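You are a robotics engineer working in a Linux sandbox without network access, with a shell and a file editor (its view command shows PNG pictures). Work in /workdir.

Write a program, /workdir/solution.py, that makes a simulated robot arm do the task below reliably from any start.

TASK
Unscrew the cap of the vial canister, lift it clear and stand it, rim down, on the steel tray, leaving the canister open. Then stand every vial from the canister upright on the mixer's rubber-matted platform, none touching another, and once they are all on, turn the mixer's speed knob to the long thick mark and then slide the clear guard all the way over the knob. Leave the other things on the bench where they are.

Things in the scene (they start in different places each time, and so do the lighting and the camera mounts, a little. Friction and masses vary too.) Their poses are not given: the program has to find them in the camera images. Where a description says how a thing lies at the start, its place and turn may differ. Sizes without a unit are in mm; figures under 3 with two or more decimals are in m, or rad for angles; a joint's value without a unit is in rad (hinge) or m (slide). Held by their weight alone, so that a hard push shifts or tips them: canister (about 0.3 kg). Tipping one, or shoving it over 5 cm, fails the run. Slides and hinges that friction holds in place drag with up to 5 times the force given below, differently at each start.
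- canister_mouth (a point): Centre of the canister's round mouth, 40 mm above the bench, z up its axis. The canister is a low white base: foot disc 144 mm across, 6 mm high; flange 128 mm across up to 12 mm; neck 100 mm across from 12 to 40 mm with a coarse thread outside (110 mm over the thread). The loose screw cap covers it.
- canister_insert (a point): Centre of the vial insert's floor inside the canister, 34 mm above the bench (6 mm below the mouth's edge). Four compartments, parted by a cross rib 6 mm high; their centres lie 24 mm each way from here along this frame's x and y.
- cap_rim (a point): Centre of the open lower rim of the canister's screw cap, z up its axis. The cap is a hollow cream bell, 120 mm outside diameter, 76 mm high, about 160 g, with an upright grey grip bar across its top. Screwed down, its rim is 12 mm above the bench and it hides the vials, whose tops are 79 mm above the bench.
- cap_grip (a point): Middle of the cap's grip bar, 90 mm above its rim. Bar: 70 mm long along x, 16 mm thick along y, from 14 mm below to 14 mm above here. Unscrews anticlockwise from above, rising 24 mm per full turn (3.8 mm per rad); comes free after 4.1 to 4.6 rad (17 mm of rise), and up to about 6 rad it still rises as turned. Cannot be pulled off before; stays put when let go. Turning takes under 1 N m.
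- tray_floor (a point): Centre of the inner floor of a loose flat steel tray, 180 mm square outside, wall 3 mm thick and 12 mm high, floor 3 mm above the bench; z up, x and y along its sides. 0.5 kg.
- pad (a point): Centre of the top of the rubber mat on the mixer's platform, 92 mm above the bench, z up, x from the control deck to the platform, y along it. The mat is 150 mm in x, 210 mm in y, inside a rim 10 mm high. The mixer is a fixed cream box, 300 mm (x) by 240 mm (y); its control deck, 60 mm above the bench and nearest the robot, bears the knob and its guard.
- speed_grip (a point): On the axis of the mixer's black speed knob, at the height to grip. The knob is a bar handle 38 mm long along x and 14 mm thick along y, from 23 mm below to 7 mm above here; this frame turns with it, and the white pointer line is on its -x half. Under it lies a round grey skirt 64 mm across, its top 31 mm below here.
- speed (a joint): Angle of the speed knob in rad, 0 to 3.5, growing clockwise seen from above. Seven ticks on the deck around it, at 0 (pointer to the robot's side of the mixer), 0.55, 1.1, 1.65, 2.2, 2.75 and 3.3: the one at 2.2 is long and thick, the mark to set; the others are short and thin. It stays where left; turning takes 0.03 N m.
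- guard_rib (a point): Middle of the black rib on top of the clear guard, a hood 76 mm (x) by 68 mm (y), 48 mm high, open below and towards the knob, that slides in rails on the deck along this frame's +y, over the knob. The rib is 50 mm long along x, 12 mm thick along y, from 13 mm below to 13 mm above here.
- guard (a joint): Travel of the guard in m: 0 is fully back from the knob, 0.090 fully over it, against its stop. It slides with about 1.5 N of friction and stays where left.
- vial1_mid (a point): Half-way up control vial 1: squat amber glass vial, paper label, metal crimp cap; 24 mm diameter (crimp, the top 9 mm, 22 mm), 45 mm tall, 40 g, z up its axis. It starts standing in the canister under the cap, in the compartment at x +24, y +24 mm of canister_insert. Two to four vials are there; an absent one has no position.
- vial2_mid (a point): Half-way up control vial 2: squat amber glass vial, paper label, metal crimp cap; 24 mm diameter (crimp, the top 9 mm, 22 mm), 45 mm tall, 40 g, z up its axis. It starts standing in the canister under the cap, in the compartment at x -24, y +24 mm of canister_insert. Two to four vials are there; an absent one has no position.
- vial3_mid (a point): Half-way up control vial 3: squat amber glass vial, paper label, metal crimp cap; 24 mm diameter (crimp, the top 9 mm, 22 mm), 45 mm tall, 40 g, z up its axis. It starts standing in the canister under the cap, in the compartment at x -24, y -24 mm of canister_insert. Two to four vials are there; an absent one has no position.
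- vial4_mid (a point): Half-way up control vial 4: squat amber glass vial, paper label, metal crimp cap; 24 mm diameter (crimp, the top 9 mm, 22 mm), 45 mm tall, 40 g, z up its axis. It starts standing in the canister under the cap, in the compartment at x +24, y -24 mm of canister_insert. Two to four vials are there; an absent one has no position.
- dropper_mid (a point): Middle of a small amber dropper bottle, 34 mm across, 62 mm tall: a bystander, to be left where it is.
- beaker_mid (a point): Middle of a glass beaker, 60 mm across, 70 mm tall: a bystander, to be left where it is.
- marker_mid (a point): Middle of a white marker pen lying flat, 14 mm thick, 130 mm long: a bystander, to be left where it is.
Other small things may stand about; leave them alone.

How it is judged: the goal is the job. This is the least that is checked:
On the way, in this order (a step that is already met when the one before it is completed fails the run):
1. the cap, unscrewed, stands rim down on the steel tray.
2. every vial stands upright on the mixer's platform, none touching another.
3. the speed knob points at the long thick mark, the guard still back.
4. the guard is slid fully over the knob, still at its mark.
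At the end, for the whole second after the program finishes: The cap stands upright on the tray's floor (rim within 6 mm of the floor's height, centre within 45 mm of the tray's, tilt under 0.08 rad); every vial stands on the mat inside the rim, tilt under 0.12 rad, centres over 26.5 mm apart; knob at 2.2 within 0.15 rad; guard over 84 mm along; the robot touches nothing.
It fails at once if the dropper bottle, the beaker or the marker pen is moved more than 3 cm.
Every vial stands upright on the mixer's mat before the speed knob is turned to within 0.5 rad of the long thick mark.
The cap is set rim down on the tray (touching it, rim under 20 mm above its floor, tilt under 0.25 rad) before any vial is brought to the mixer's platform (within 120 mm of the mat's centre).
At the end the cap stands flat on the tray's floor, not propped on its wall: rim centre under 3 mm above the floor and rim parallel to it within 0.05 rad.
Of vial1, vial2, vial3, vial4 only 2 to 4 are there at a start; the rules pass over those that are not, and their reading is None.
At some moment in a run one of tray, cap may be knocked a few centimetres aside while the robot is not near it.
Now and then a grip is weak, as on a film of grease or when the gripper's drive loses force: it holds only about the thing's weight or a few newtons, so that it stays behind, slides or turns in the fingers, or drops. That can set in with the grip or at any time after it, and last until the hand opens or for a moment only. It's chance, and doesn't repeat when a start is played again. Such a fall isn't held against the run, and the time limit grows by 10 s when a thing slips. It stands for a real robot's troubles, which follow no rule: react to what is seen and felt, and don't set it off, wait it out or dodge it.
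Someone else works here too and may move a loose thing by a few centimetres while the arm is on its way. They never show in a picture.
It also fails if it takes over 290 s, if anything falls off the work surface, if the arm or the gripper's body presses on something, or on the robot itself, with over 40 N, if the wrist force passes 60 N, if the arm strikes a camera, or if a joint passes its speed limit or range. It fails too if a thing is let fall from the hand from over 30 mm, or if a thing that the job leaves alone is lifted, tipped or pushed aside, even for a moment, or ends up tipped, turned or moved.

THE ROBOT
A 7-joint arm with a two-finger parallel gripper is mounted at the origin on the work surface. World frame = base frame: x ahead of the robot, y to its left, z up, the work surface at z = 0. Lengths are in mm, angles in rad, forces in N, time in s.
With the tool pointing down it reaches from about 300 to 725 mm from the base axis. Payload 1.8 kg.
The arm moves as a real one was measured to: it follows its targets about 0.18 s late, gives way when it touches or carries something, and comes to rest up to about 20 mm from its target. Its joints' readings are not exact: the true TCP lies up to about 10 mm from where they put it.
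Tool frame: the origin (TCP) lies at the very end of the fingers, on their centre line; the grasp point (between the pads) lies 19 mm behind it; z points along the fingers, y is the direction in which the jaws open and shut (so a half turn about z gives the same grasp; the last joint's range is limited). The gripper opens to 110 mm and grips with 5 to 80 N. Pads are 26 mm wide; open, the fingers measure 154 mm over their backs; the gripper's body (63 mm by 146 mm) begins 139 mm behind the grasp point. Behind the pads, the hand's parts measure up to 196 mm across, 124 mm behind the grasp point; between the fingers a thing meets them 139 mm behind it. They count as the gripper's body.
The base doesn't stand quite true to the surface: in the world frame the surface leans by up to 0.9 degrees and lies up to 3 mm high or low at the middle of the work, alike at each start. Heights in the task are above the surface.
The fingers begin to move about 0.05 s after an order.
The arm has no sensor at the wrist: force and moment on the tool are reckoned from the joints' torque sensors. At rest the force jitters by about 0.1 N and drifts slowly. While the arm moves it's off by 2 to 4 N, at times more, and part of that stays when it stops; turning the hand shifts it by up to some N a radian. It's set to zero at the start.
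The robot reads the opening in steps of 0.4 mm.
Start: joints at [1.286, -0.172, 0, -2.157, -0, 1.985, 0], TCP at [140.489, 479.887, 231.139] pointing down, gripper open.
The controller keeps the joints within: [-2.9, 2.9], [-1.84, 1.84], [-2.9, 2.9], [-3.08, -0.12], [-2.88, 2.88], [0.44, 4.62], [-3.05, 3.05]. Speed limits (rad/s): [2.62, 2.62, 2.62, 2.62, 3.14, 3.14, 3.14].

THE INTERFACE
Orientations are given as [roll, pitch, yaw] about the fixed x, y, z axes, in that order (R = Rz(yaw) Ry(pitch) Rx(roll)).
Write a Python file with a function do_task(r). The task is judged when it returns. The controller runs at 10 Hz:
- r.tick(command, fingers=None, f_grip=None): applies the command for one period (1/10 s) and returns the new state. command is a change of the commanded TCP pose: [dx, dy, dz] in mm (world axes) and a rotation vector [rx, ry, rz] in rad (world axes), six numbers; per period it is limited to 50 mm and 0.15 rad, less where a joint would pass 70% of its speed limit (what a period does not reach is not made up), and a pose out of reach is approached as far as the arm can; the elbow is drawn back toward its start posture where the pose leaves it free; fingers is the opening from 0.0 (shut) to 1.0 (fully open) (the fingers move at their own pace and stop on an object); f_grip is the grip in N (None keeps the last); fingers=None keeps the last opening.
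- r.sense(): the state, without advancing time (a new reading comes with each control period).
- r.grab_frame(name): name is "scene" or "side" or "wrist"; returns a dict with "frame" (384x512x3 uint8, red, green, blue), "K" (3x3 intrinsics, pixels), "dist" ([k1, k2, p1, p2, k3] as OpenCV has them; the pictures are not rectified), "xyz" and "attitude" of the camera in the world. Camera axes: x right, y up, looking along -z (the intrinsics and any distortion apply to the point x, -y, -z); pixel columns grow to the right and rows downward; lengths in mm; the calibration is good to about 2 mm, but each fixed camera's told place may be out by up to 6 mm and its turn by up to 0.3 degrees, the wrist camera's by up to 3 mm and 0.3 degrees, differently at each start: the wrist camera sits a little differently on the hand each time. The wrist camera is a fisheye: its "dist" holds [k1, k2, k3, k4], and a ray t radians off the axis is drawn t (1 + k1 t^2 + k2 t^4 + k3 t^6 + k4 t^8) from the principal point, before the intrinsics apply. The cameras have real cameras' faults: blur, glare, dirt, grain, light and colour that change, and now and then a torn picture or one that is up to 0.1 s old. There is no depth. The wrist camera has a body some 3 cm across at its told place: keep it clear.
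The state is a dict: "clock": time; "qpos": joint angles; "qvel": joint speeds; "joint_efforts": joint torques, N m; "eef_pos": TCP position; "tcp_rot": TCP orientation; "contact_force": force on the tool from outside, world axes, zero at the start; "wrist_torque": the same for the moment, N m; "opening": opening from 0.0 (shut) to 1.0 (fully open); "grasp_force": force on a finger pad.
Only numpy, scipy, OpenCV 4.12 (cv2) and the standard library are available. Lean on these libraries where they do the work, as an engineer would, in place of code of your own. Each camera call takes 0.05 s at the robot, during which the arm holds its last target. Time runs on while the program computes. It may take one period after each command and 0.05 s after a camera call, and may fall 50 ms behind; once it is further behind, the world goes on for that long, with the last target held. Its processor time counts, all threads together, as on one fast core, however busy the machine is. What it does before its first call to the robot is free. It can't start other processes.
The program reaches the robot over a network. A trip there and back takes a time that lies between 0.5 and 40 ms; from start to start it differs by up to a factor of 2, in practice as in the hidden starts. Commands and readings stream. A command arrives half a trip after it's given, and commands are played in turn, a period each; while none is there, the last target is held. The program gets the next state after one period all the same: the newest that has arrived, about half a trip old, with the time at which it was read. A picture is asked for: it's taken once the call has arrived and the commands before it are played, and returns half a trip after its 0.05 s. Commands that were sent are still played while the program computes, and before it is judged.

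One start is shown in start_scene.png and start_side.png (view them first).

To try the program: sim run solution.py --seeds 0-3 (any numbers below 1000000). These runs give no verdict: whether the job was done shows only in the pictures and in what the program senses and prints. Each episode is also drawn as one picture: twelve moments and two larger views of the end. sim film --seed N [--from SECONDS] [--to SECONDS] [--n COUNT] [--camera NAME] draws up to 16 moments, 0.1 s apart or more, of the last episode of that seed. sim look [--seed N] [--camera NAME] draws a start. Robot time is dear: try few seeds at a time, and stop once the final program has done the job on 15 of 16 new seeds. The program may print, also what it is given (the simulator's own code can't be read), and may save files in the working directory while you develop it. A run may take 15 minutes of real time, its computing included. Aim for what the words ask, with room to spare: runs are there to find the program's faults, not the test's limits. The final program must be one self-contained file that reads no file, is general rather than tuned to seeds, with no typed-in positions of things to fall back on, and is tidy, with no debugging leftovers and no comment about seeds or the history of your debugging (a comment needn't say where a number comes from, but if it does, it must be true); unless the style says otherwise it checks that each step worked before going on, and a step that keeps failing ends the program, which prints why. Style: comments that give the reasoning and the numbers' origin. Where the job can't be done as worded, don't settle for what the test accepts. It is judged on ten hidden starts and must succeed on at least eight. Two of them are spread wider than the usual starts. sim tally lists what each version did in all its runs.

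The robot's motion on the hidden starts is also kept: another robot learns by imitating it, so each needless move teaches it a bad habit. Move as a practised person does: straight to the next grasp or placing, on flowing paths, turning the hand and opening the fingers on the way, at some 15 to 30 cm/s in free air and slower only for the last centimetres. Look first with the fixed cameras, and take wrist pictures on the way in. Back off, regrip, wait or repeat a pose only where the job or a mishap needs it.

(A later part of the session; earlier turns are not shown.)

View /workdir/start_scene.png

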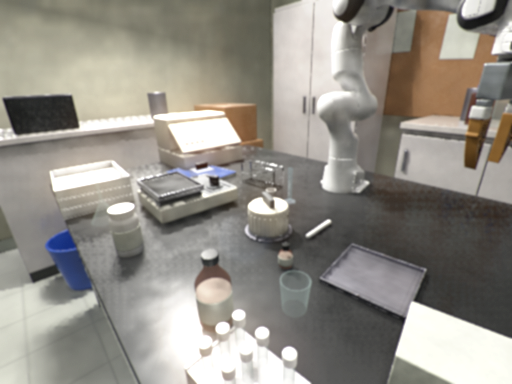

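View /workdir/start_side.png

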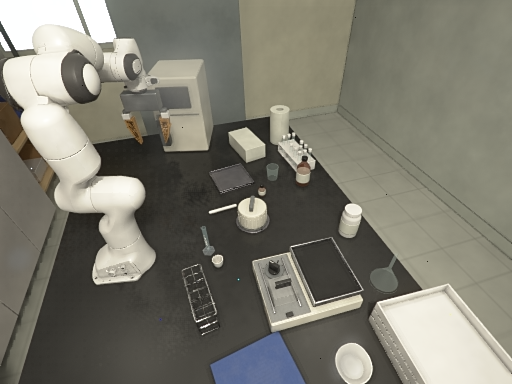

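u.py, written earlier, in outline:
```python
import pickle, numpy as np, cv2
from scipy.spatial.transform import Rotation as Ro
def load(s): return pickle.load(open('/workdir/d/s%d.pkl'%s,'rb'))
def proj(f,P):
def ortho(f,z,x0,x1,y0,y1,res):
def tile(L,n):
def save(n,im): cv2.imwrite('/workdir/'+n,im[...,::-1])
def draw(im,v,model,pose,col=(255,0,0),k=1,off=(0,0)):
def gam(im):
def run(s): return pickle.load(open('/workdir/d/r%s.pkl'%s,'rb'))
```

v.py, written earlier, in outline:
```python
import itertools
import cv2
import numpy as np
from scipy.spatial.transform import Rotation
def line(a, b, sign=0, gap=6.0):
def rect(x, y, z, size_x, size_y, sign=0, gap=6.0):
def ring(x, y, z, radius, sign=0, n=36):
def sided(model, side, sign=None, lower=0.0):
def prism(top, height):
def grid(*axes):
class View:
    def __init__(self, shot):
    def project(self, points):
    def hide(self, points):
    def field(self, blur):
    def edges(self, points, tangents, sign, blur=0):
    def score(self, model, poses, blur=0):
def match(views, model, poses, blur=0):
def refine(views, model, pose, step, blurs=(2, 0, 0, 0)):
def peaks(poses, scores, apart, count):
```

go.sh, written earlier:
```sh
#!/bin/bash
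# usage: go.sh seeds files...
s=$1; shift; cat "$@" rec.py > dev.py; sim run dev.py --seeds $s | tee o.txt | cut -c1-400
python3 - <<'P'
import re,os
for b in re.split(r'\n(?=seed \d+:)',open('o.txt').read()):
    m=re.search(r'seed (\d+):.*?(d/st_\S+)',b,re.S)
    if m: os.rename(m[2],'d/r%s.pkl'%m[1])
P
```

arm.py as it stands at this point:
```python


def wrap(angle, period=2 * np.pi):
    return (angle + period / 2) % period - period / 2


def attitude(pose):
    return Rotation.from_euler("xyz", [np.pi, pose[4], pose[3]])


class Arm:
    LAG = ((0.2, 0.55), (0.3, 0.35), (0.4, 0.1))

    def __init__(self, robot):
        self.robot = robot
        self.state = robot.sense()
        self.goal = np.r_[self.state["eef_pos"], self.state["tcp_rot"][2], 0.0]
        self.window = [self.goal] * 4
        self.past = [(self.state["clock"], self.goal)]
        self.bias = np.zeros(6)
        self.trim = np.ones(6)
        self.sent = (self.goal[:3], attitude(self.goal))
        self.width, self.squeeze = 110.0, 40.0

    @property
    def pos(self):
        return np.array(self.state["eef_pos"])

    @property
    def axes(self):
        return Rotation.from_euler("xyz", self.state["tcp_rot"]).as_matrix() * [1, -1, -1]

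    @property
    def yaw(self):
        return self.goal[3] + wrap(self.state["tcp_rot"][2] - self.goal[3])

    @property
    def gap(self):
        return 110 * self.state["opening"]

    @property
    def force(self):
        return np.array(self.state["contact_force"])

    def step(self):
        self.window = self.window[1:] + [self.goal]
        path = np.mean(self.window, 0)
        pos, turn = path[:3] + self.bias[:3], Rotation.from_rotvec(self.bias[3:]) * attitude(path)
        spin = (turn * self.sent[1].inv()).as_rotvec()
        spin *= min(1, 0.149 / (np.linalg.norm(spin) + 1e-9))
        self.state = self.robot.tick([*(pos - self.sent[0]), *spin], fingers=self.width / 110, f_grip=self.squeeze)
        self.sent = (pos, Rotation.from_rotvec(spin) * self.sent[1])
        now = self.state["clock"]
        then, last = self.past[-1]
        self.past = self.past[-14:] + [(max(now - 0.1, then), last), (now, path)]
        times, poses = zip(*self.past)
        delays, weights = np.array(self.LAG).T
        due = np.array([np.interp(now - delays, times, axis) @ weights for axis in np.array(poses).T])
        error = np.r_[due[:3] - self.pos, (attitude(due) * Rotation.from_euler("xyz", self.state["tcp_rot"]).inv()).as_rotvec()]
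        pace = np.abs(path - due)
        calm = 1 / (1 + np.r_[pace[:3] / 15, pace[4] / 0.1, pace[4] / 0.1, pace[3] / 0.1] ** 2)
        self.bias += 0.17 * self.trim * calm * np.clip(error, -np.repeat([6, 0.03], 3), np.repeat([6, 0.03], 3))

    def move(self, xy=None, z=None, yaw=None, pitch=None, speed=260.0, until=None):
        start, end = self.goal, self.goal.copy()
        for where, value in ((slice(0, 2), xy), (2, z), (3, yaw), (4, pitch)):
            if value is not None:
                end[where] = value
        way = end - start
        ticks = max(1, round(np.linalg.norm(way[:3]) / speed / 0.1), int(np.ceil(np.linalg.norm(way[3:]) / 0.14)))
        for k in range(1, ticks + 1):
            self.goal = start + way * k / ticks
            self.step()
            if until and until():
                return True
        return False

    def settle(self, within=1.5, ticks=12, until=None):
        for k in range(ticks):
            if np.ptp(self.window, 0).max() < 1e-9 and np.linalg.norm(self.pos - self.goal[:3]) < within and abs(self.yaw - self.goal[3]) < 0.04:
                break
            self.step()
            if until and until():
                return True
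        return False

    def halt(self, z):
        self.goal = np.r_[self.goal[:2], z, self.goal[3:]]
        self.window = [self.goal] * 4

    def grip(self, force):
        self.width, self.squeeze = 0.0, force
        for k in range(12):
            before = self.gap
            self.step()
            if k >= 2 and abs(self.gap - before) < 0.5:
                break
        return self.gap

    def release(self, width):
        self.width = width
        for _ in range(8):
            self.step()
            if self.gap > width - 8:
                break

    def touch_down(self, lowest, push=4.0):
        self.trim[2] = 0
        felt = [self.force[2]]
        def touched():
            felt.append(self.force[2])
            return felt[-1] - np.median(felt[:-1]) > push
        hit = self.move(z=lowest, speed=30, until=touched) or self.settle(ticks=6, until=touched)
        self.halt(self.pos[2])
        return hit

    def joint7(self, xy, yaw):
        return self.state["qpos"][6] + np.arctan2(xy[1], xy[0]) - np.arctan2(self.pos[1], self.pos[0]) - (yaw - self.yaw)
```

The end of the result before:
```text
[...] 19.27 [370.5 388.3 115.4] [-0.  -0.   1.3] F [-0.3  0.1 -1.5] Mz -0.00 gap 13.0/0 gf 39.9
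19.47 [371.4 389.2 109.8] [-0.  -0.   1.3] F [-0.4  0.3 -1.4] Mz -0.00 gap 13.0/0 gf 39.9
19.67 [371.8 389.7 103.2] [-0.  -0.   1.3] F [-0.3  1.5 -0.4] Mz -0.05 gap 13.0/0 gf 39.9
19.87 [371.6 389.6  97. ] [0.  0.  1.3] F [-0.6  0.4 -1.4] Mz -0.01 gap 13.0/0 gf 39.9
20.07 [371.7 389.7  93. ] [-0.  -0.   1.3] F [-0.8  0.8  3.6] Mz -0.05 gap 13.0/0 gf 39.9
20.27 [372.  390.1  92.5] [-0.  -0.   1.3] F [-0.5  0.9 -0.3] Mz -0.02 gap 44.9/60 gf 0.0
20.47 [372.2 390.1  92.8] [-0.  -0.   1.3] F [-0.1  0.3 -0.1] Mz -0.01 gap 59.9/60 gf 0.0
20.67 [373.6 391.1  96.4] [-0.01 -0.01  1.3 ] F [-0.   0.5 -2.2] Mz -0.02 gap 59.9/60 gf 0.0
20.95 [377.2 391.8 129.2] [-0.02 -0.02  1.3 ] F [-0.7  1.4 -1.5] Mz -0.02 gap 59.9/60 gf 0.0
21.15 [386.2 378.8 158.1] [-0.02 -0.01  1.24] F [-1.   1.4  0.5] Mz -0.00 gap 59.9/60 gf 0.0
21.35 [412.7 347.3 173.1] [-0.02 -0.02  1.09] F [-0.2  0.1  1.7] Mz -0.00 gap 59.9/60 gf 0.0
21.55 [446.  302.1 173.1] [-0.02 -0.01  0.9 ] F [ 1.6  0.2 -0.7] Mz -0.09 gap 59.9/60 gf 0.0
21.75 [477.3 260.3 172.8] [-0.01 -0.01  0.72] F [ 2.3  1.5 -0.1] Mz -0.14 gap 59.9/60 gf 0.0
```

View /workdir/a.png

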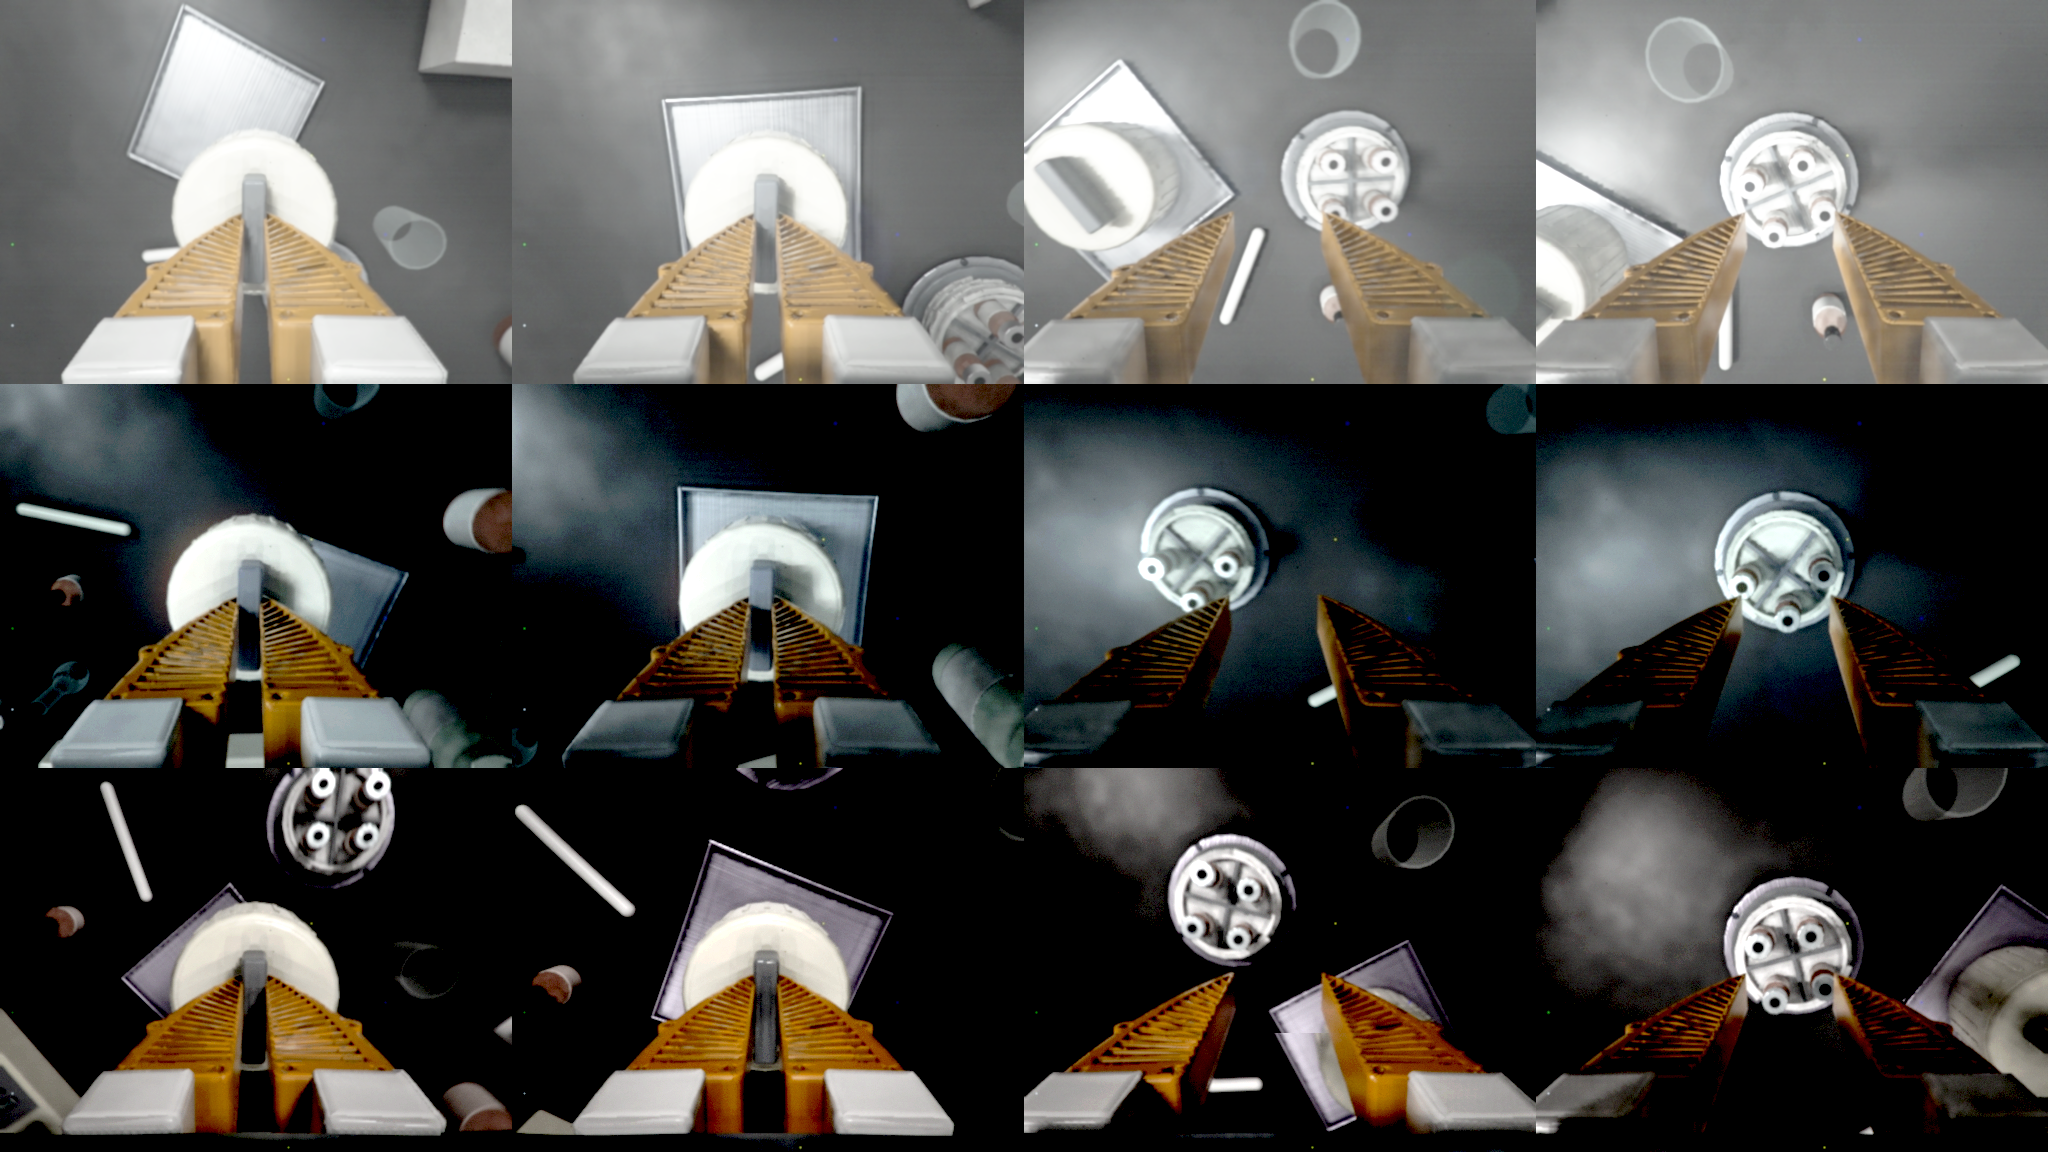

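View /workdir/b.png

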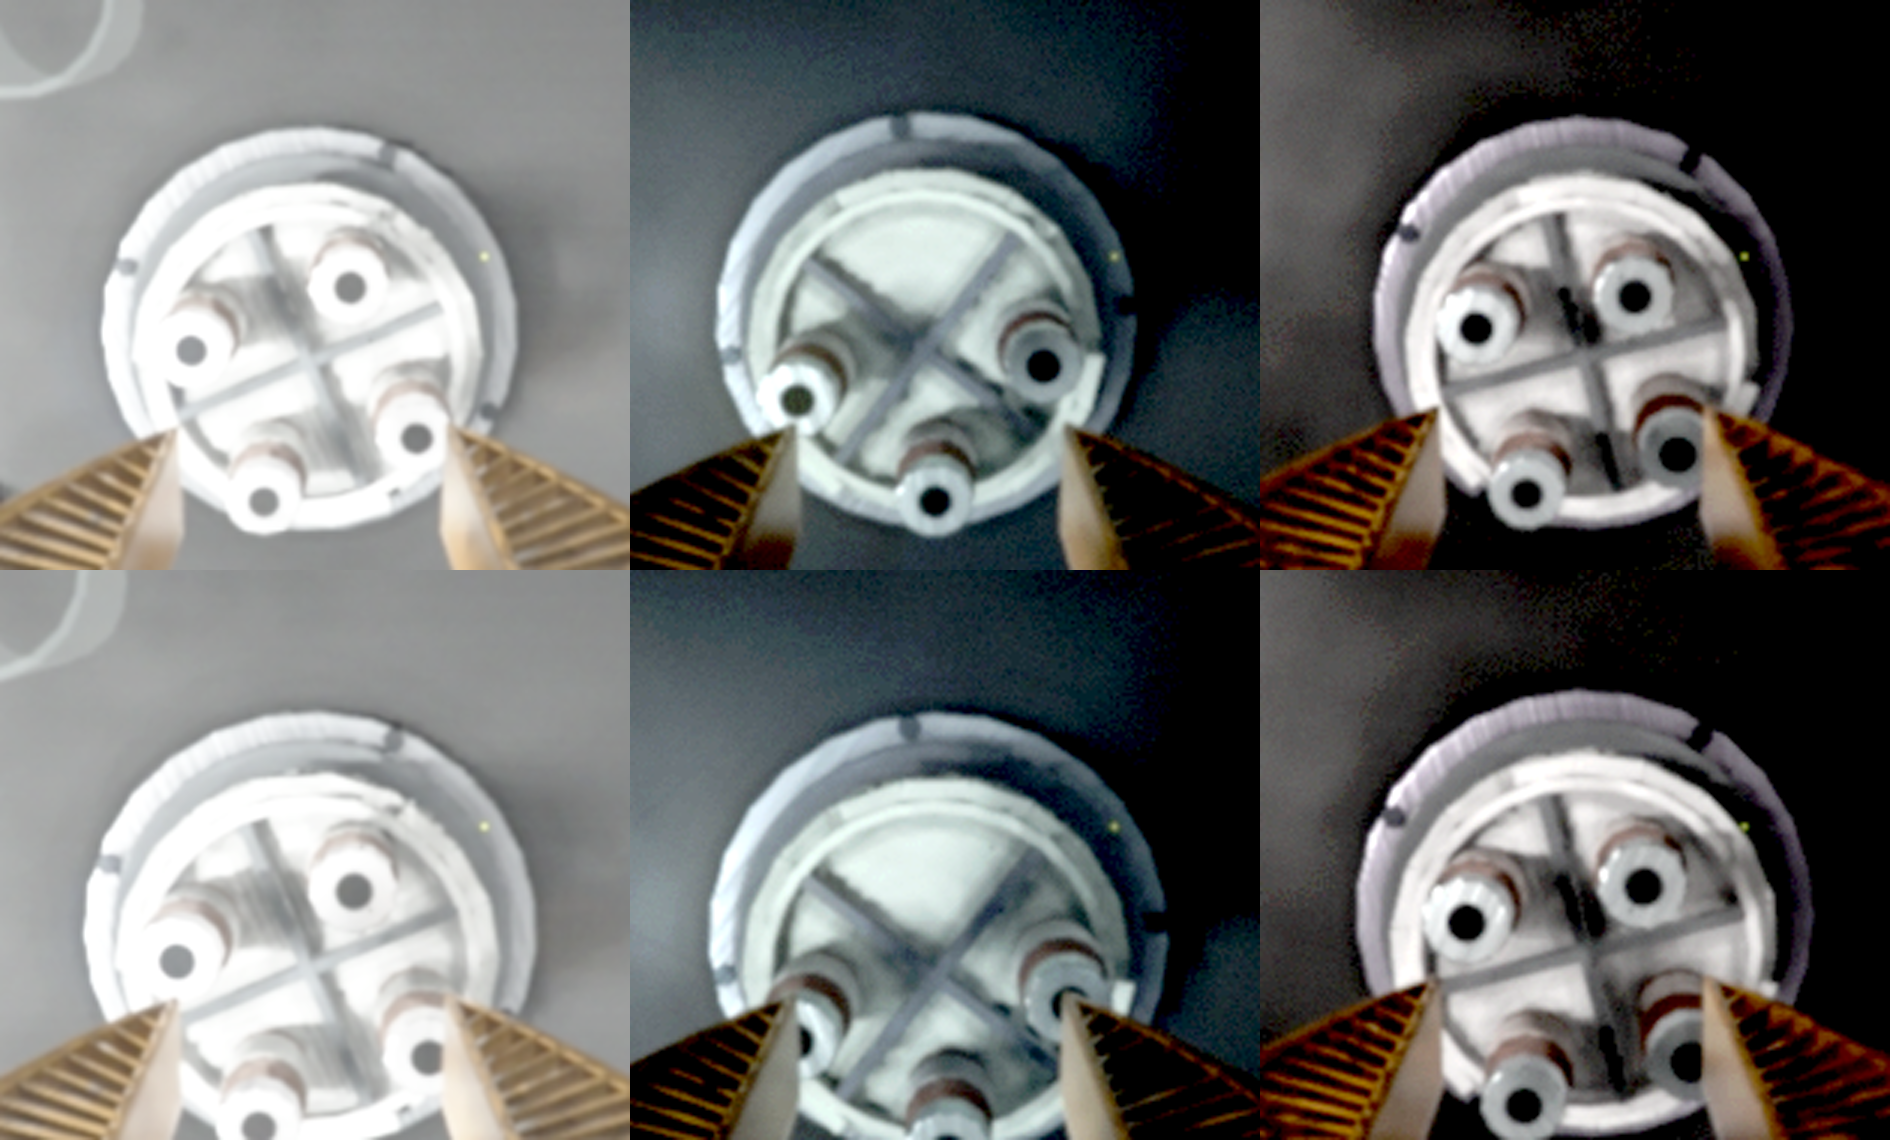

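```bash
cd /workdir; cat > t4.py <<'E'
from u import *
from scipy.optimize import least_squares
DH=((0,333,0),(0,0,-1),(0,316,1),(82.5,0,1),(-82.5,384,-1),(0,0,1),(88,0,1))
def jac(q,tcp):
    R,p,ax,og=np.eye(3),np.zeros(3),[],[]
    for (a,d,al),t in zip(DH,q):
        p=p+R[:,0]*a;R=R@Ro.from_euler('XZ',[al*np.pi/2,t]).as_matrix();p=p+R[:,2]*d;ax.append(R[:,2]);og.append(p)
    return np.vstack([np.cross(ax,tcp-np.array(og)).T/1000,np.transpose(ax)]),(tcp-p)@R
J=[];E=[];DQ=[];V=[];W=[];QV=[]
for s in(0,1,5):
    log=run(s)[0];s0=load(s)['s'];p=np.array([140.489,479.887,231.139]);R=Ro.from_euler('xyz',[np.pi,0,1.286]);T=[];P=[];q=s0['qpos']
    for c,f,g,st in log:
        T+=[max(st['clock']-.1,T[-1] if T else -1),st['clock']];P.append(np.r_[p,(R*Ro.from_euler('x',np.pi)).as_euler('xyz')])
        p=p+c[:3];R=Ro.from_rotvec(c[3:])*R;P.append(np.r_[p,(R*Ro.from_euler('x',np.pi)).as_euler('xyz')])
    P=np.array(P);P[:,5]=np.unwrap(P[:,5])
    for c,f,g,st in log:
        j,o=jac(st['qpos'],st['eef_pos']);J.append(j);DQ.append(st['qpos']-q);q=st['qpos'];QV.append(st['qvel'])
        e=[]
        for dl in np.arange(0,.71,.1):
            d=np.array([np.interp(st['clock']-dl,T,a) for a in P.T])
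            e.append(np.r_[d[:3]-st['eef_pos'],200*(Ro.from_euler('xyz',d[3:])*Ro.from_euler('x',np.pi)*Ro.from_euler('xyz',st['tcp_rot']).inv()).as_rotvec()])
        E.append(e);W.append(st['grasp_force']<.5)
print(o)
J,E,DQ,W=map(np.array,(J,E,DQ,W))
def res(x,mode):
    w=np.r_[x[:7],1-x[:7].sum()];e=np.einsum('k,nkd->nd',w,E)
    S=[];s=np.zeros(7)
    for d in DQ: s=s+(np.sign(d)-s)*(1-np.exp(-abs(d)/abs(x[7])/1e-3));S.append(s)
    S=np.array(S)*x[8:15]
    if mode==0:m=0
    if mode==1:m=np.einsum('nij,nj->ni',J,S/100)
    if mode==2:
        K=np.einsum('nij,i,nik->njk',J,np.repeat([x[15]*100,x[16]*10],3),J)+np.diag([40,30,50,25,35,25,10])
        m=np.einsum('nij,nj->ni',J,np.linalg.solve(K,S[...,None])[...,0])
    return (e-m*np.repeat([1000,200],3))[W]
for mode in(0,1,2):
    r=least_squares(lambda x:res(x,mode).ravel(),np.r_[0,0,.5,.3,.2,0,0,2,np.ones(7)*.5,4,1.5],loss='soft_l1')
    print(mode,r.x,res(r.x,mode).std(0),res(r.x,mode).mean(0))
E
python3 t4.py; python3 -c "
from u import *
dump(5,2,10)" | awk 'NR%2'
```

```text
[  0.   -0.  348.3]
0 [ 0.01  0.17  0.35  0.4   0.15  0.02 -0.28  2.    0.5   0.5   0.5   0.5   0.5   0.5   0.5   4.    1.5 ] [3.7  5.1  2.74 2.05 2.27 2.51] [ 1.61  1.54  3.54  1.04 -1.51 -1.63]
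1 [-0.02  0.28  0.34  0.3   0.13  0.   -0.04  0.01 -0.1  -0.17 -0.06  0.46  1.24  1.34  1.78  4.    1.5 ] [3.1  2.86 3.83 1.35 1.51 1.42] [ 0.36  0.4   2.66  0.41 -0.59 -0.37]
2 [-0.01  0.25  0.36  0.3   0.12  0.01 -0.06  0.01 -0.05 -0.06 -0.04  0.13  0.45  0.41  0.22  0.02  0.15] [3.14 2.82 3.69 1.33 1.49 1.42] [ 0.57  0.07  2.84  0.44 -0.55 -0.32]
2.04 [373.8 336.3 209.6] [ 0.01  0.   -0.32] F [ 2.4 -1.8 -0.3] Mz -0.42 gap 59.9/60 gf 0.0
2.33 [418.1 307.7 201.6] [ 0.01 -0.   -0.62] F [ 3.3 -2.4  0.3] Mz -0.64 gap 59.9/60 gf 0.0
2.53 [438.7 298.8 192.9] [ 0.01 -0.01 -0.83] F [ 2.2 -2.8  1.5] Mz -0.50 gap 59.9/60 gf 0.0
2.82 [454.5 293.1 165.3] [-0.   -0.02 -1.04] F [ 2.7 -2.8  0.3] Mz -0.65 gap 59.9/60 gf 0.0
3.02 [458.5 295.9 150.1] [-0.   -0.01 -1.15] F [ 2.9 -3.4  0.6] Mz -0.82 gap 59.9/60 gf 0.0
3.30 [461.6 298.4 135.6] [-0.   -0.01 -1.2 ] F [ 2.1 -3.6  1. ] Mz -0.69 gap 59.9/60 gf 0.0
3.50 [464.1 301.2 129.3] [-0.   -0.   -1.21] F [ 2.8 -3.7 -0.8] Mz -0.86 gap 59.9/60 gf 0.0
3.70 [467.6 304.3 116.7] [ 0.   -0.   -1.22] F [ 2.7 -3.5  1. ] Mz -0.80 gap 59.9/60 gf 0.0
3.90 [469.4 305.6 102.4] [-0.   -0.   -1.23] F [ 2.1 -2.9  0.5] Mz -0.67 gap 59.9/60 gf 0.0
4.10 [469.2 305.4  96.7] [-0.01 -0.   -1.23] F [ 2.7 -3.5  1.3] Mz -0.82 gap 59.9/60 gf 0.0
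4.30 [469.3 305.5  96.3] [-0.   -0.   -1.24] F [ 2.3 -3.8  1.1] Mz -0.78 gap 59.9/60 gf 0.0
4.50 [468.8 305.5  95. ] [-0.   -0.   -1.24] F [ 3.1 -3.2  1.7] Mz -0.82 gap 59.9/60 gf 0.0
4.70 [468.1 305.4  93.6] [-0.    0.   -1.24] F [ 3.4 -3.9  1.7] Mz -0.99 gap 59.9/60 gf 0.0
4.90 [467.4 305.4  92.7] [-0.    0.   -1.24] F [ 3.6 -3.7  1.1] Mz -0.99 gap 28.0/0 gf 0.0
5.10 [467.2 305.6  92.4] [-0.    0.   -1.24] F [ 3.8 -2.2  0.5] Mz -0.82 gap 15.4/0 gf 6.4
5.30 [467.  305.6  92.5] [ 0.    0.   -1.24] F [ 4.5 -2.8 -0.1] Mz -0.84 gap 15.4/0 gf 6.4
5.50 [465.9 306.3  93.2] [ 0.    0.01 -1.17] F [ 4.7 -4.8 -2.3] Mz -1.11 gap 15.4/0 gf 6.4
5.70 [464.6 306.3  94.1] [ 0.    0.01 -0.96] F [ 4.9 -3.7 -2.9] Mz -1.12 gap 15.4/0 gf 6.3
5.90 [463.9 306.1  94.7] [ 0.01  0.01 -0.7 ] F [ 4.2 -2.  -2.5] Mz -0.81 gap 15.4/0 gf 6.3
6.10 [464.  305.7  95. ] [ 0.01  0.01 -0.43] F [ 2.5 -2.3 -1.5] Mz -0.42 gap 15.4/0 gf 6.3
6.30 [464.4 305.5  95.8] [ 0.01  0.   -0.16] F [ 2.5 -1.9 -0.3] Mz -0.40 gap 15.4/0 gf 6.2
6.50 [464.8 305.4  96.7] [ 0.01 -0.    0.11] F [ 3.7 -0.6  0.2] Mz -0.63 gap 15.4/0 gf 6.2
6.70 [465.4 304.9  97.2] [ 0.01 -0.01  0.38] F [ 2.4 -1.4  0.5] Mz -0.15 gap 15.4/0 gf 6.1
6.90 [465.9 304.4  97.7] [ 0.   -0.01  0.65] F [ 0.8 -0.6 -0.6] Mz 0.02 gap 15.4/0 gf 6.1
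7.10 [466.2 304.3  98.2] [-0.   -0.01  0.92] F [ 2.  -0.8 -0.2] Mz 0.08 gap 15.4/0 gf 6.1
7.30 [466.5 304.3  98.5] [-0.   -0.01  1.19] F [ 0.2 -0.6 -1.3] Mz 0.03 gap 15.4/0 gf 6.1
7.50 [466.5 304.5  99. ] [-0.01 -0.01  1.46] F [ 1.3 -0.1 -0. ] Mz 0.03 gap 15.4/0 gf 6.2
7.70 [466.5 304.8  99.4] [-0.01 -0.01  1.73] F [-0.2 -1.8 -0.2] Mz 0.14 gap 15.4/0 gf 6.2
7.90 [465.9 304.6  99.8] [-0.01 -0.    2.  ] F [-0.5 -1.3  0.8] Mz -0.05 gap 15.4/0 gf 6.2
8.10 [464.6 303.7 100.1] [-0.01 -0.    2.27] F [-0.3 -0.3  0.3] Mz -0.16 gap 15.4/0 gf 6.2
8.30 [463.4 302.7 100.5] [-0.   -0.    2.54] F [ 0.4 -1.8  0.1] Mz -0.03 gap 15.4/0 gf 6.2
8.50 [462.6 301.8 101. ] [ 0.   -0.    2.81] F [ 0.7 -2.   0.9] Mz -0.03 gap 15.4/0 gf 6.2
8.70 [462.4 301.7 101.7] [ 0.   -0.    3.08] F [ 0.6 -3.3  0.6] Mz -0.36 gap 15.4/0 gf 6.1
8.90 [462.4 301.7 102.4] [ 0.   -0.   -2.98] F [ 0.3 -3.6 -1.1] Mz -0.55 gap 15.4/0 gf 6.1
9.10 [462.8 301.9 102.9] [ 0.   -0.   -2.86] F [ 0.3 -2.4 -0.5] Mz -0.39 gap 15.4/0 gf 6.1
9.30 [462.9 302.1 103. ] [ 0.   -0.   -2.84] F [ 0.7 -2.9  1.1] Mz -0.32 gap 17.2/100 gf 0.0
9.50 [463.6 301.8 103.4] [ 0.   -0.   -2.82] F [ 0.5 -3.7  0.7] Mz -0.50 gap 86.9/100 gf 0.0
9.70 [463.7 301.6 103.4] [ 0.   -0.   -2.81] F [ 0.8 -3.3  0.7] Mz -0.44 gap 99.9/100 gf 0.0
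9.90 [464.2 300.8 103.4] [ 0.   -0.   -2.82] F [ 0.3 -3.1  0.5] Mz -0.47 gap 99.9/100 gf 0.0
```

```bash
cd /workdir; python3 - <<'E'
s=open('arm.py').read()
s=s.replace("((0.2, 0.55), (0.3, 0.35), (0.4, 0.1))","((0.1, 0.25), (0.2, 0.36), (0.3, 0.30), (0.4, 0.09))")
s=s.replace("speed=260.0, until=None)","speed=260.0, least=1, until=None)").replace("max(1, round(np.linalg.norm(way","max(least, round(np.linalg.norm(way")
s=s.replace("        now = self.state","        self.felt.append(self.force[2])\n        now = self.state").replace("        self.width, self.squeeze = 110.0","        self.felt = [0.0]\n        self.width, self.squeeze = 110.0")
i=s.index("    def halt");j=s.index("    def joint7")
s=s[:i]+'''    def halt(self, xy=None):
        self.goal = np.r_[self.goal[:2] if xy is None else xy, self.pos[2], self.past[-1][1][3:]]
        self.window = [self.goal] * 4

    def grip(self, force):
        self.width, self.squeeze = 0.0, force
        for k in range(10):
            before = self.gap
            self.step()
            if k >= 2 and abs(self.gap - before) < 1:
                break

    def release(self, width):
        self.width = width
        for _ in range(8):
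            self.step()
            if self.gap > width - 16:
                break
        self.trim[:] = 1

    def bumped(self, push=4.0):
        return self.felt[-1] - np.median(self.felt[-12:]) > push

    def touch_down(self, lowest):
        self.trim[2] = 0
        hit = self.move(z=lowest, speed=35, until=self.bumped) or self.settle(ticks=6, until=self.bumped)
        self.halt()
        return hit

'''+s[j:]
open('arm.py','w').write(s)
E
cat > models.py <<'E'


def turned(model, angle):
    model = model.copy()
    turn = Rotation.from_euler("z", angle)
    model[:, :3], model[:, 3:6] = turn.apply(model[:, :3]), turn.apply(model[:, 3:6])
    return model


def shifted(model, x, y, z=0.0):
    return model + np.r_[x, y, z, np.zeros(5)]


def to_world(pose, x, y):
    c, s = np.cos(pose[3]), np.sin(pose[3])
    return pose[:2] + [c * x - s * y, s * x + c * y]


def to_local(pose, xy):
    return to_world(np.array([0, 0, 0, -pose[3]]), *(xy[:2] - pose[:2]))


def apart(a, b):
    return float(np.hypot(a[0] - b[0], a[1] - b[1]))


def around(pose, reach, pitch, turns=0.0, lifts=0.0):
    steps = np.arange(-reach, reach + 0.1, pitch)
    return pose + grid(steps, steps, lifts, turns)


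KNOB_X, KNOB_Y = -154.0, 54.0
MARK = 2.2
SLOTS = ((16, -8), (-40, -8), (16, 56), (-40, 56))

FINGERS = np.vstack([edge for s in (1, -1) for edge in (
    line((15.6, 75 * s, 50), (13.4, 56 * s, 0), -s, 3),
    line((12, 55.5 * s, 0), (-12, 55.5 * s, 0), -s, 1.5),
    line((-13.4, 55.5 * s, 0), (-13.1, 55.5 * s, 50), -s, 3))])
BAR = prism(rect(0, 0, 115.5, 70, 16, -1, 5), 27.5)
CAP = np.vstack([ring(0, 0, 87, 58, 1, 64), BAR])
SHUT_CANISTER = np.vstack([ring(0, 0, 87, 59, 1, 28), sided(ring(0, 0, 3, 72, 0, 24), 1)])
OPEN_CANISTER = np.vstack([ring(0, 0, 5, 72, 0), ring(0, 0, 36, 53, 1)])
TRAY = rect(0, 0, 12, 178, 178, 0, 20)
TRAY_NEAR = np.vstack([rect(0, 0, 12, 181, 181, 1, 14), rect(0, 0, 12, 173, 173, -1, 14), rect(0, 0, 12, 180, 180, 0, 14)])
VIAL_TOP = np.vstack([ring(0, 0, 45, 4.5, -1, 16), ring(0, 0, 45, 11, 0, 8)])
MIXER = np.vstack([rect(0, 0, 102, 151, 211, -1, 20),
                   line((-216, 120, 58), (-216, -120, 58), 0, 20), line((-85, 120, 58), (-216, 120, 58), 1, 20)])
MIXER_NEAR = np.vstack([rect(0, 0, 102, 151, 211, -1, 15), rect(0, 0, 102, 161, 221, 1, 15),
                        rect(KNOB_X - 42, 4, 65, 5.5, 187, 1, 12), rect(KNOB_X + 42, 4, 65, 5.5, 187, 1, 12),
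                        line((-85, 120, 58), (-216, 120, 58), 1, 10), line((-216, -120, 58), (-85, -120, 58), 1, 10)])
KNOB = np.vstack([rect(-12, 0, 105, 14, 3.2, 1, 1.2), rect(0, 0, 105, 38, 14, 0, 3)])
RIB = prism(rect(0, 0, 134, 50, 12, -1, 3), 26)
E
cat > job.py <<'E'


class Failure(Exception):
    """A step that keeps failing."""


class Job:
    def __init__(self, robot):
        self.robot = robot
        self.arm = Arm(robot)
        self.mount = np.zeros(3)
        self.placed = []
        self.waiting = 0

    def fixed_views(self):
        return [View(self.robot.grab_frame(name)) for name in ("side", "scene")]

    def wrist_view(self):
        arm = self.arm
        view = View(self.robot.grab_frame("wrist"))
        arm.state = self.robot.sense()
        view.xyz += arm.axes @ self.mount
        for s in (1, -1):
            finger = [(x, s * (arm.gap / 2 + y), z) for x in (-16, 17)
                      for y, z in ((-2, -2), (3, -2), (-2, 110), (48, 110))]
            view.hide(arm.pos + finger @ arm.axes.T)
        return view

    def calibrate(self):
        arm = self.arm
        view = View(self.robot.grab_frame("wrist"))
        view.grey = cv2.subtract(view.rgb[..., 0], view.rgb[..., 2]).astype(np.float32)
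        pose, score = refine([view], FINGERS, np.r_[arm.pos, arm.yaw], (1.5, 1.5, 1.5, 0))
        if score > 0.4:
            self.mount = np.clip((arm.pos - pose[:3]) @ arm.axes, -3, 3)

    def survey(self):
        xs, ys = np.arange(200, 790, 12), np.arange(-300, 620, 12)
        for _ in range(4):
            views = self.fixed_views()
            self.cap, a = search(views, SHUT_CANISTER, grid(xs, ys, 0, 0), (4, 4, 4, 0))[0]
            self.tray, b = search(views, TRAY, grid(xs, ys, 0, np.arange(9) * np.pi / 18), (4, 4, 4, 0.05), count=6)[0]
            spots = grid(np.arange(400, 800, 10), np.arange(-500, 100, 10), 0, np.arange(-0.6, 0.61, 0.1))
            self.mixer, c = search(views[:1], MIXER, spots, (4, 4, 0, 0.04))[0]
            if a > 0.35 and b > 0.45 and c > 0.65:
                turns = grid(*self.cap[:3], np.arange(0, np.pi, 0.1))
                self.cap = turns[match(views, BAR, turns).argmax()]
                return
        raise Failure("the fixed cameras do not show canister, tray and mixer")

    def close_in(self, locate, what):
        arm, last = self.arm, None
        for _ in range(12):
            aim = locate(self.wrist_view())
            if aim is None:
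                arm.move(least=3)
                continue
            if (last is not None and apart(aim, last) < 4 and apart(aim, arm.pos) < 10
                    and arm.pos[2] < aim[2] + 30 and abs(arm.yaw - aim[3]) < 0.25):
                return aim
            last = aim
            arm.move(aim[:2], aim[2], aim[3], speed=170, least=3)
        raise Failure(f"the wrist camera gets no steady sight of the {what}")

    def reach(self, xy, z, yaw):
        arm = self.arm
        def blocked():
            return arm.bumped(5)
        if arm.move(xy, z, yaw, speed=110, until=blocked) or arm.settle(4, 9, blocked):
            arm.halt()
        return arm.pos[2] < z + 10

    def take(self, thickness, force):
        arm, width = self.arm, self.arm.width
        for again in (True, False):
            arm.grip(force)
            if not thickness - 5 < arm.gap < thickness + 6:
                return False
            if arm.state["grasp_force"] > min(0.5 * force, 10) or not again:
                return True
            arm.release(width)

    def see_cap(self, view):
        spots = around(self.cap, 54, 6)
        pose, _ = search([view], CAP[:64:2], spots, (2, 2, 4, 0), blur=3, count=2)[0]
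        turns = pose + grid(0, 0, 0, np.arange(-1.6, 1.6, 0.08))
        pose, score = refine([view], CAP, turns[view.score(BAR, turns).argmax()], (1.5, 1.5, 3, 0.03), (0, 0, 0))
        note("cap", view, CAP, pose, score)
        if score > 0.3:
            self.cap = pose
        return score > 0.3

    def straddle_cap(self, lowest_q7):
        arm = self.arm
        def heading(low):
            q7 = arm.joint7(self.cap, self.cap[3])
            return self.cap[3] + q7 - (low + (q7 - low) % np.pi)
        def locate(view):
            if self.see_cap(view):
                low = np.clip(arm.joint7(arm.goal, arm.goal[3]) - np.pi / 2, -2.95, 2.95 - np.pi)
                return np.r_[self.cap[:2], self.cap[2] + 136, heading(low)]
        for _ in range(3):
            arm.width = 56
            arm.move(self.cap[:2], self.cap[2] + 180, heading(lowest_q7))
            aim = self.close_in(locate, "cap")
            if self.reach(aim[:2], self.cap[2] + 97, aim[3]):
                return
            arm.move(z=arm.pos[2] + 40)
        raise Failure("the fingers do not get down beside the cap's bar")

    def stroke(self, rise, rest):
        arm = self.arm
        arm.trim[2] = 0
        z0, yaw0 = arm.pos[2], arm.yaw
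        lift = 4.0
        while arm.joint7(arm.pos, arm.goal[3]) > -2.8 and rise + arm.pos[2] - z0 < 19 and 10 < arm.gap < 24:
            lift += 3.82 * 0.135 + 0.3 * np.clip(arm.felt[-1] - rest + 1.9, -3, 3)
            arm.move(z=arm.goal[2] + lift, yaw=arm.goal[3] + 0.135)
            lift = 0.0
        arm.move(z=arm.goal[2] + 0.5, least=4)
        note("stroke", arm.yaw - yaw0, arm.pos[2] - z0, rest, np.mean(arm.felt[-20:]), arm.gap)
        return rise + min(arm.pos[2] - z0, 3.82 * (arm.yaw - yaw0) + 3)

    def lift_cap(self, rest):
        arm = self.arm
        z0 = arm.pos[2]
        arm.squeeze = 50
        def heavy():
            return np.mean(arm.felt[-3:]) < rest - 5.2
        if arm.move(z=z0 + 35, speed=80, until=heavy) or arm.move(z=self.canister[2] + 208, speed=200, until=heavy):
            arm.halt()
            arm.move(z=z0 + 3, speed=80)
            arm.settle(4, 8)
            return False
        arm.trim[2] = 1
        return True

    def open_canister(self):
        arm = self.arm
        self.straddle_cap(-0.3)
        self.canister = self.cap.copy()
        rest, rise = np.median(arm.felt), 0.0
        for _ in range(8):
            aligned = self.take(16, 6)
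            if aligned:
                rise = self.stroke(rise, rest)
                aligned = 10 < arm.gap < 20
            if aligned and rise > 19.5:
                if self.lift_cap(rest):
                    return
                note("not free")
                rise = 12.0
            arm.halt()
            arm.release(100)
            self.cap = np.r_[arm.pos[:2], self.canister[2] + rise, arm.yaw]
            if aligned:
                back = np.pi if arm.state["qpos"][6] < -0.3 else 0
                arm.move(z=self.cap[2] + 97, yaw=arm.yaw - back)
                arm.settle(5, 5)
            else:
                arm.move(z=self.cap[2] + 160)
                self.straddle_cap(-0.3)
        raise Failure("the cap does not come off its thread")

    def see_tray(self, view):
        spots = around(self.tray, 60, 6, np.arange(-0.3, 0.31, 0.1))
        pose, _ = search([view], TRAY, spots, (3, 3, 0, 0.03), blur=2, count=2)[0]
        pose, score = refine([view], TRAY_NEAR, pose, (2, 2, 0, 0.02), (0, 0))
        note("tray", view, TRAY_NEAR, pose, score)
        if score > 0.12:
            self.tray = pose
        return score > 0.12

    def carry_cap(self):
        arm = self.arm
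        def lost():
            return arm.gap < 8
        def locate(view):
            view.hide(arm.pos + np.vstack([ring(0, 0, z, 65)[:, :3] for z in (-6, -88)]))
            if self.see_tray(view):
                return np.r_[self.tray[:2], self.tray[2] + 118, arm.goal[3]]
        self.tray[2] = self.canister[2]
        swing = 0.005 * apart(arm.pos, self.tray)
        yaw = arm.goal[3] + np.clip(self.mixer[3] - arm.goal[3], -swing, swing)
        if arm.move(self.tray[:2], yaw=yaw, until=lost):
            return False
        aim = self.close_in(locate, "tray")
        if lost():
            return False
        arm.move(aim[:2], self.tray[2] + 100, speed=90)
        down = arm.touch_down(self.tray[2] + 62) and not lost()
        self.cap = np.r_[arm.pos[:2], self.tray[2] - 9, arm.yaw]
        note("cap down", down, arm.pos - self.tray[:3])
        return down

    def park_cap(self):
        if not self.carry_cap():
            raise Failure("cap lost")
        self.arm.release(46)
        self.arm.move(z=self.canister[2] + 165)

    def vial_tops(self, view, centre, reach):
        spots = around(centre, reach, 2.5)
        scores = view.score(VIAL_TOP[:16:2], spots)
        good = scores > 0.3
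        fits = [refine([view], VIAL_TOP, p, (1, 1, 0, 0), (0, 0)) for p in peaks(spots[good], scores[good], 15, 6)]
        for p, score in fits:
            note("top", view, VIAL_TOP, p, score)
        return [p for p, score in fits if score > 0.5]

    def pick_vial(self):
        arm, counts, chosen = self.arm, [], []
        def locate(view):
            pose, score = search([view], OPEN_CANISTER, around(self.canister, 48, 6), (2, 2, 0, 0), count=2)[0]
            note("base", view, OPEN_CANISTER, pose, score)
            if score < 0.2:
                return None
            self.canister = pose
            tops = [p for p in self.vial_tops(view, pose + [0, 0, 34, 0], 42) if 22 < apart(p, pose) < 43]
            counts.append(len(tops))
            if not tops:
                return None
            spokes = np.array([complex(*(p - pose)[:2]) for p in tops])
            yaw = arm.goal[3] + wrap(np.angle((spokes ** 4).sum()) / 4 - arm.goal[3], np.pi / 2)
            if not chosen:
                chosen.append(spokes[(spokes * np.exp(-1j * yaw)).real.argmin()])
            k = abs(spokes - chosen[0]).argmin()
            return np.r_[tops[k][:2], pose[2] + 100, yaw]
        arm.width = 46
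        arm.move(self.canister[:2], self.canister[2] + 160, None if self.placed else self.mixer[3])
        aim = self.close_in(locate, "vials")
        self.waiting = max(self.waiting, sorted(counts)[-2])
        ok = self.reach(aim[:2], self.canister[2] + 50, aim[3])
        note("at vial", counts, arm.pos - arm.goal[:3])
        return ok and self.take(24, 25)

    def see_mixer(self, view):
        spots = around(self.mixer, 24, 4, (-0.05, 0, 0.05))
        start = spots[view.score(MIXER_NEAR[::3], spots, 1).argmax()]
        pose, score = refine([view], MIXER_NEAR, start, (2, 2, 4, 0.012), (1, 0, 0))
        note("mixer", view, MIXER_NEAR, pose, score)
        if score > 0.2:
            self.mixer = pose
        return score > 0.2

    def place_vial(self, slot):
        arm = self.arm
        def lost():
            return arm.gap < 12
        height = self.mixer[2] + 170
        if (arm.move(z=arm.goal[2] + 12, speed=60, until=lost) or arm.move(z=height, until=lost)
                or arm.move(to_world(self.mixer, *slot), until=lost)):
            return False
        arm.move(z=self.mixer[2] + 135, speed=170)
        self.see_mixer(self.wrist_view())
        if not arm.move(to_world(self.mixer, *slot), self.mixer[2] + 116, speed=80, until=arm.bumped):
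            arm.touch_down(self.mixer[2] + 85)
        arm.halt()
        note("vial down", arm.pos[2] - self.mixer[2] - 92, to_local(self.mixer, arm.pos), arm.gap)
        if lost():
            return False
        arm.release(46)
        arm.move(z=self.mixer[2] + 185)
        return True

    def move_vials(self):
        while self.waiting or not self.placed:
            if not self.pick_vial():
                raise Failure("pick")
            slot = SLOTS[len(self.placed)]
            if not self.place_vial(slot):
                raise Failure("lost vial")
            self.placed.append(slot)
            self.waiting -= 1

    def see_knob(self, view):
        if not self.see_mixer(view):
            return None
        axis = np.r_[to_world(self.mixer, KNOB_X, KNOB_Y), self.mixer[2:]]
        spots = around(axis, 1.5, 1.5, -np.arange(-0.1, 3.6, 0.06))
        pose, score = refine([view], KNOB, spots[view.score(KNOB, spots).argmax()], (0.7, 0.7, 0, 0.03), (0, 0))
        note("knob", view, KNOB, pose, score)
        note("  angle", self.mixer[3] - pose[3], to_local(self.mixer, pose))
        return self.mixer[3] - pose[3] if score > 0.2 else None

    def see_guard(self, view):
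        if not self.see_mixer(view):
            return None
        travels = np.arange(-6, 97, 0.5)
        spots = np.array([np.r_[to_world(self.mixer, KNOB_X, KNOB_Y - 90 + t), self.mixer[2:]] for t in travels])
        scores = view.score(RIB, spots)
        note("rib", view, RIB, spots[scores.argmax()], scores.max())
        note("  travel", travels[scores.argmax()])
        return travels[scores.argmax()] if scores.max() > 0.2 else None

    def set_knob(self):
        arm = self.arm
        def locate(view):
            angle = self.see_knob(view)
            if angle is not None:
                return np.r_[to_world(self.mixer, KNOB_X, KNOB_Y), self.mixer[2] + 130, self.mixer[3] - angle]
        arm.width = 40
        arm.move(to_world(self.mixer, KNOB_X, KNOB_Y), self.mixer[2] + 175, self.mixer[3] - 0.3)
        aim = self.close_in(locate, "knob")
        if not (self.reach(aim[:2], self.mixer[2] + 85, aim[3]) and self.take(14, 20)):
            raise Failure("knob")
        arm.trim[:5] = 0
        arm.move(yaw=self.mixer[3] - MARK)
        arm.settle(20, 10)
        arm.release(40)
        arm.move(z=self.mixer[2] + 165)

    def shut_guard(self):
        arm = self.arm
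        yaw = self.mixer[3] - np.pi
        def locate(view):
            self.see_knob(view)
            travel = self.see_guard(view)
            if travel is not None:
                return np.r_[to_world(self.mixer, KNOB_X, KNOB_Y - 90 + travel), self.mixer[2] + 155, yaw + wrap(self.mixer[3] - yaw, np.pi)]
        rib = to_world(self.mixer, KNOB_X, KNOB_Y - 90)
        if arm.joint7(arm.pos, yaw) > 2.95:
            yaw += np.pi
        arm.move(rib, yaw=yaw)
        aim = self.close_in(locate, "guard")
        if not (self.reach(aim[:2], self.mixer[2] + 117, aim[3]) and self.take(12, 25)):
            raise Failure("guard")
        arm.trim[:] = 0
        went = []
        def stopped():
            went.append(to_local(self.mixer, arm.pos)[1] - KNOB_Y)
            return len(went) > 3 and went[-1] > -5 and went[-1] - went[-3] < 1
        arm.move(to_world(self.mixer, KNOB_X, KNOB_Y), speed=120)
        arm.move(to_world(self.mixer, KNOB_X, KNOB_Y + 60), speed=35, until=stopped)
        note("slid", np.array(went), arm.force)
        arm.halt(arm.pos[:2])
        arm.move(least=2)
        arm.release(40)
        arm.move(z=self.mixer[2] + 185)
        arm.settle(5)
        view = self.wrist_view()
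        self.see_knob(view), self.see_guard(view)


def do_task(r):
    job = Job(r)
    try:
        job.calibrate()
        job.survey()
        job.open_canister()
        job.park_cap()
        job.move_vials()
        job.set_knob()
        job.shut_guard()
    except Failure as why:
        print("Stopped:", why)
        job.arm.release(80);job.arm.move(z=230);job.arm.settle();job.wrist_view()
    job.fixed_views()
E
cat >> rec.py <<'E'
_fits=[]
np.set_printoptions(suppress=True,linewidth=200,precision=2)
def note(name,*a):
    if a and isinstance(a[0],View): _fits.append((name,len(_R.fr)-1,a[0].xyz,a[1],a[2].copy(),a[3]))
    else: print('%.1f'%_R.last['clock'],name,*[round(float(x),2) if isinstance(x,float) else x for x in a])
E
cat >> u.py <<'E'
def show(s,fn='a.png',sel=None,n=6,pr=True):
    from v import View
    log,fr,fits=run(s);L=[]
    for i,f in enumerate(fr):
        if f['name']!='wrist' or i==0 or (sel and not sel[0]<=f['s']['clock']<=sel[1]):continue
        im=gam(f['frame']);v=View(f);t='%.1f'%f['s']['clock'];o=''
        for name,k,xyz,m,p,sc in fits:
            if k==i: v.xyz=xyz;draw(im,v,m,p);t+=' %s %.2f'%(name,sc);o+=' %s %s %.2f'%(name,p.round(2) if name!='top' else p[:2].round(1),sc)
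        if pr:print('%.1f'%f['s']['clock'],f['s']['eef_pos'].round(0),o)
        im=im[20:340,66:446].copy() if n>4 else im;cv2.putText(im,t,(3,14),0,.42,(0,255,0));L.append(im)
    save(fn,tile(L,n))
E
./go.sh 0-3 v.py models.py arm.py job.py; python3 -c "
from u import *
show(0);show(1,'b.png')"
```

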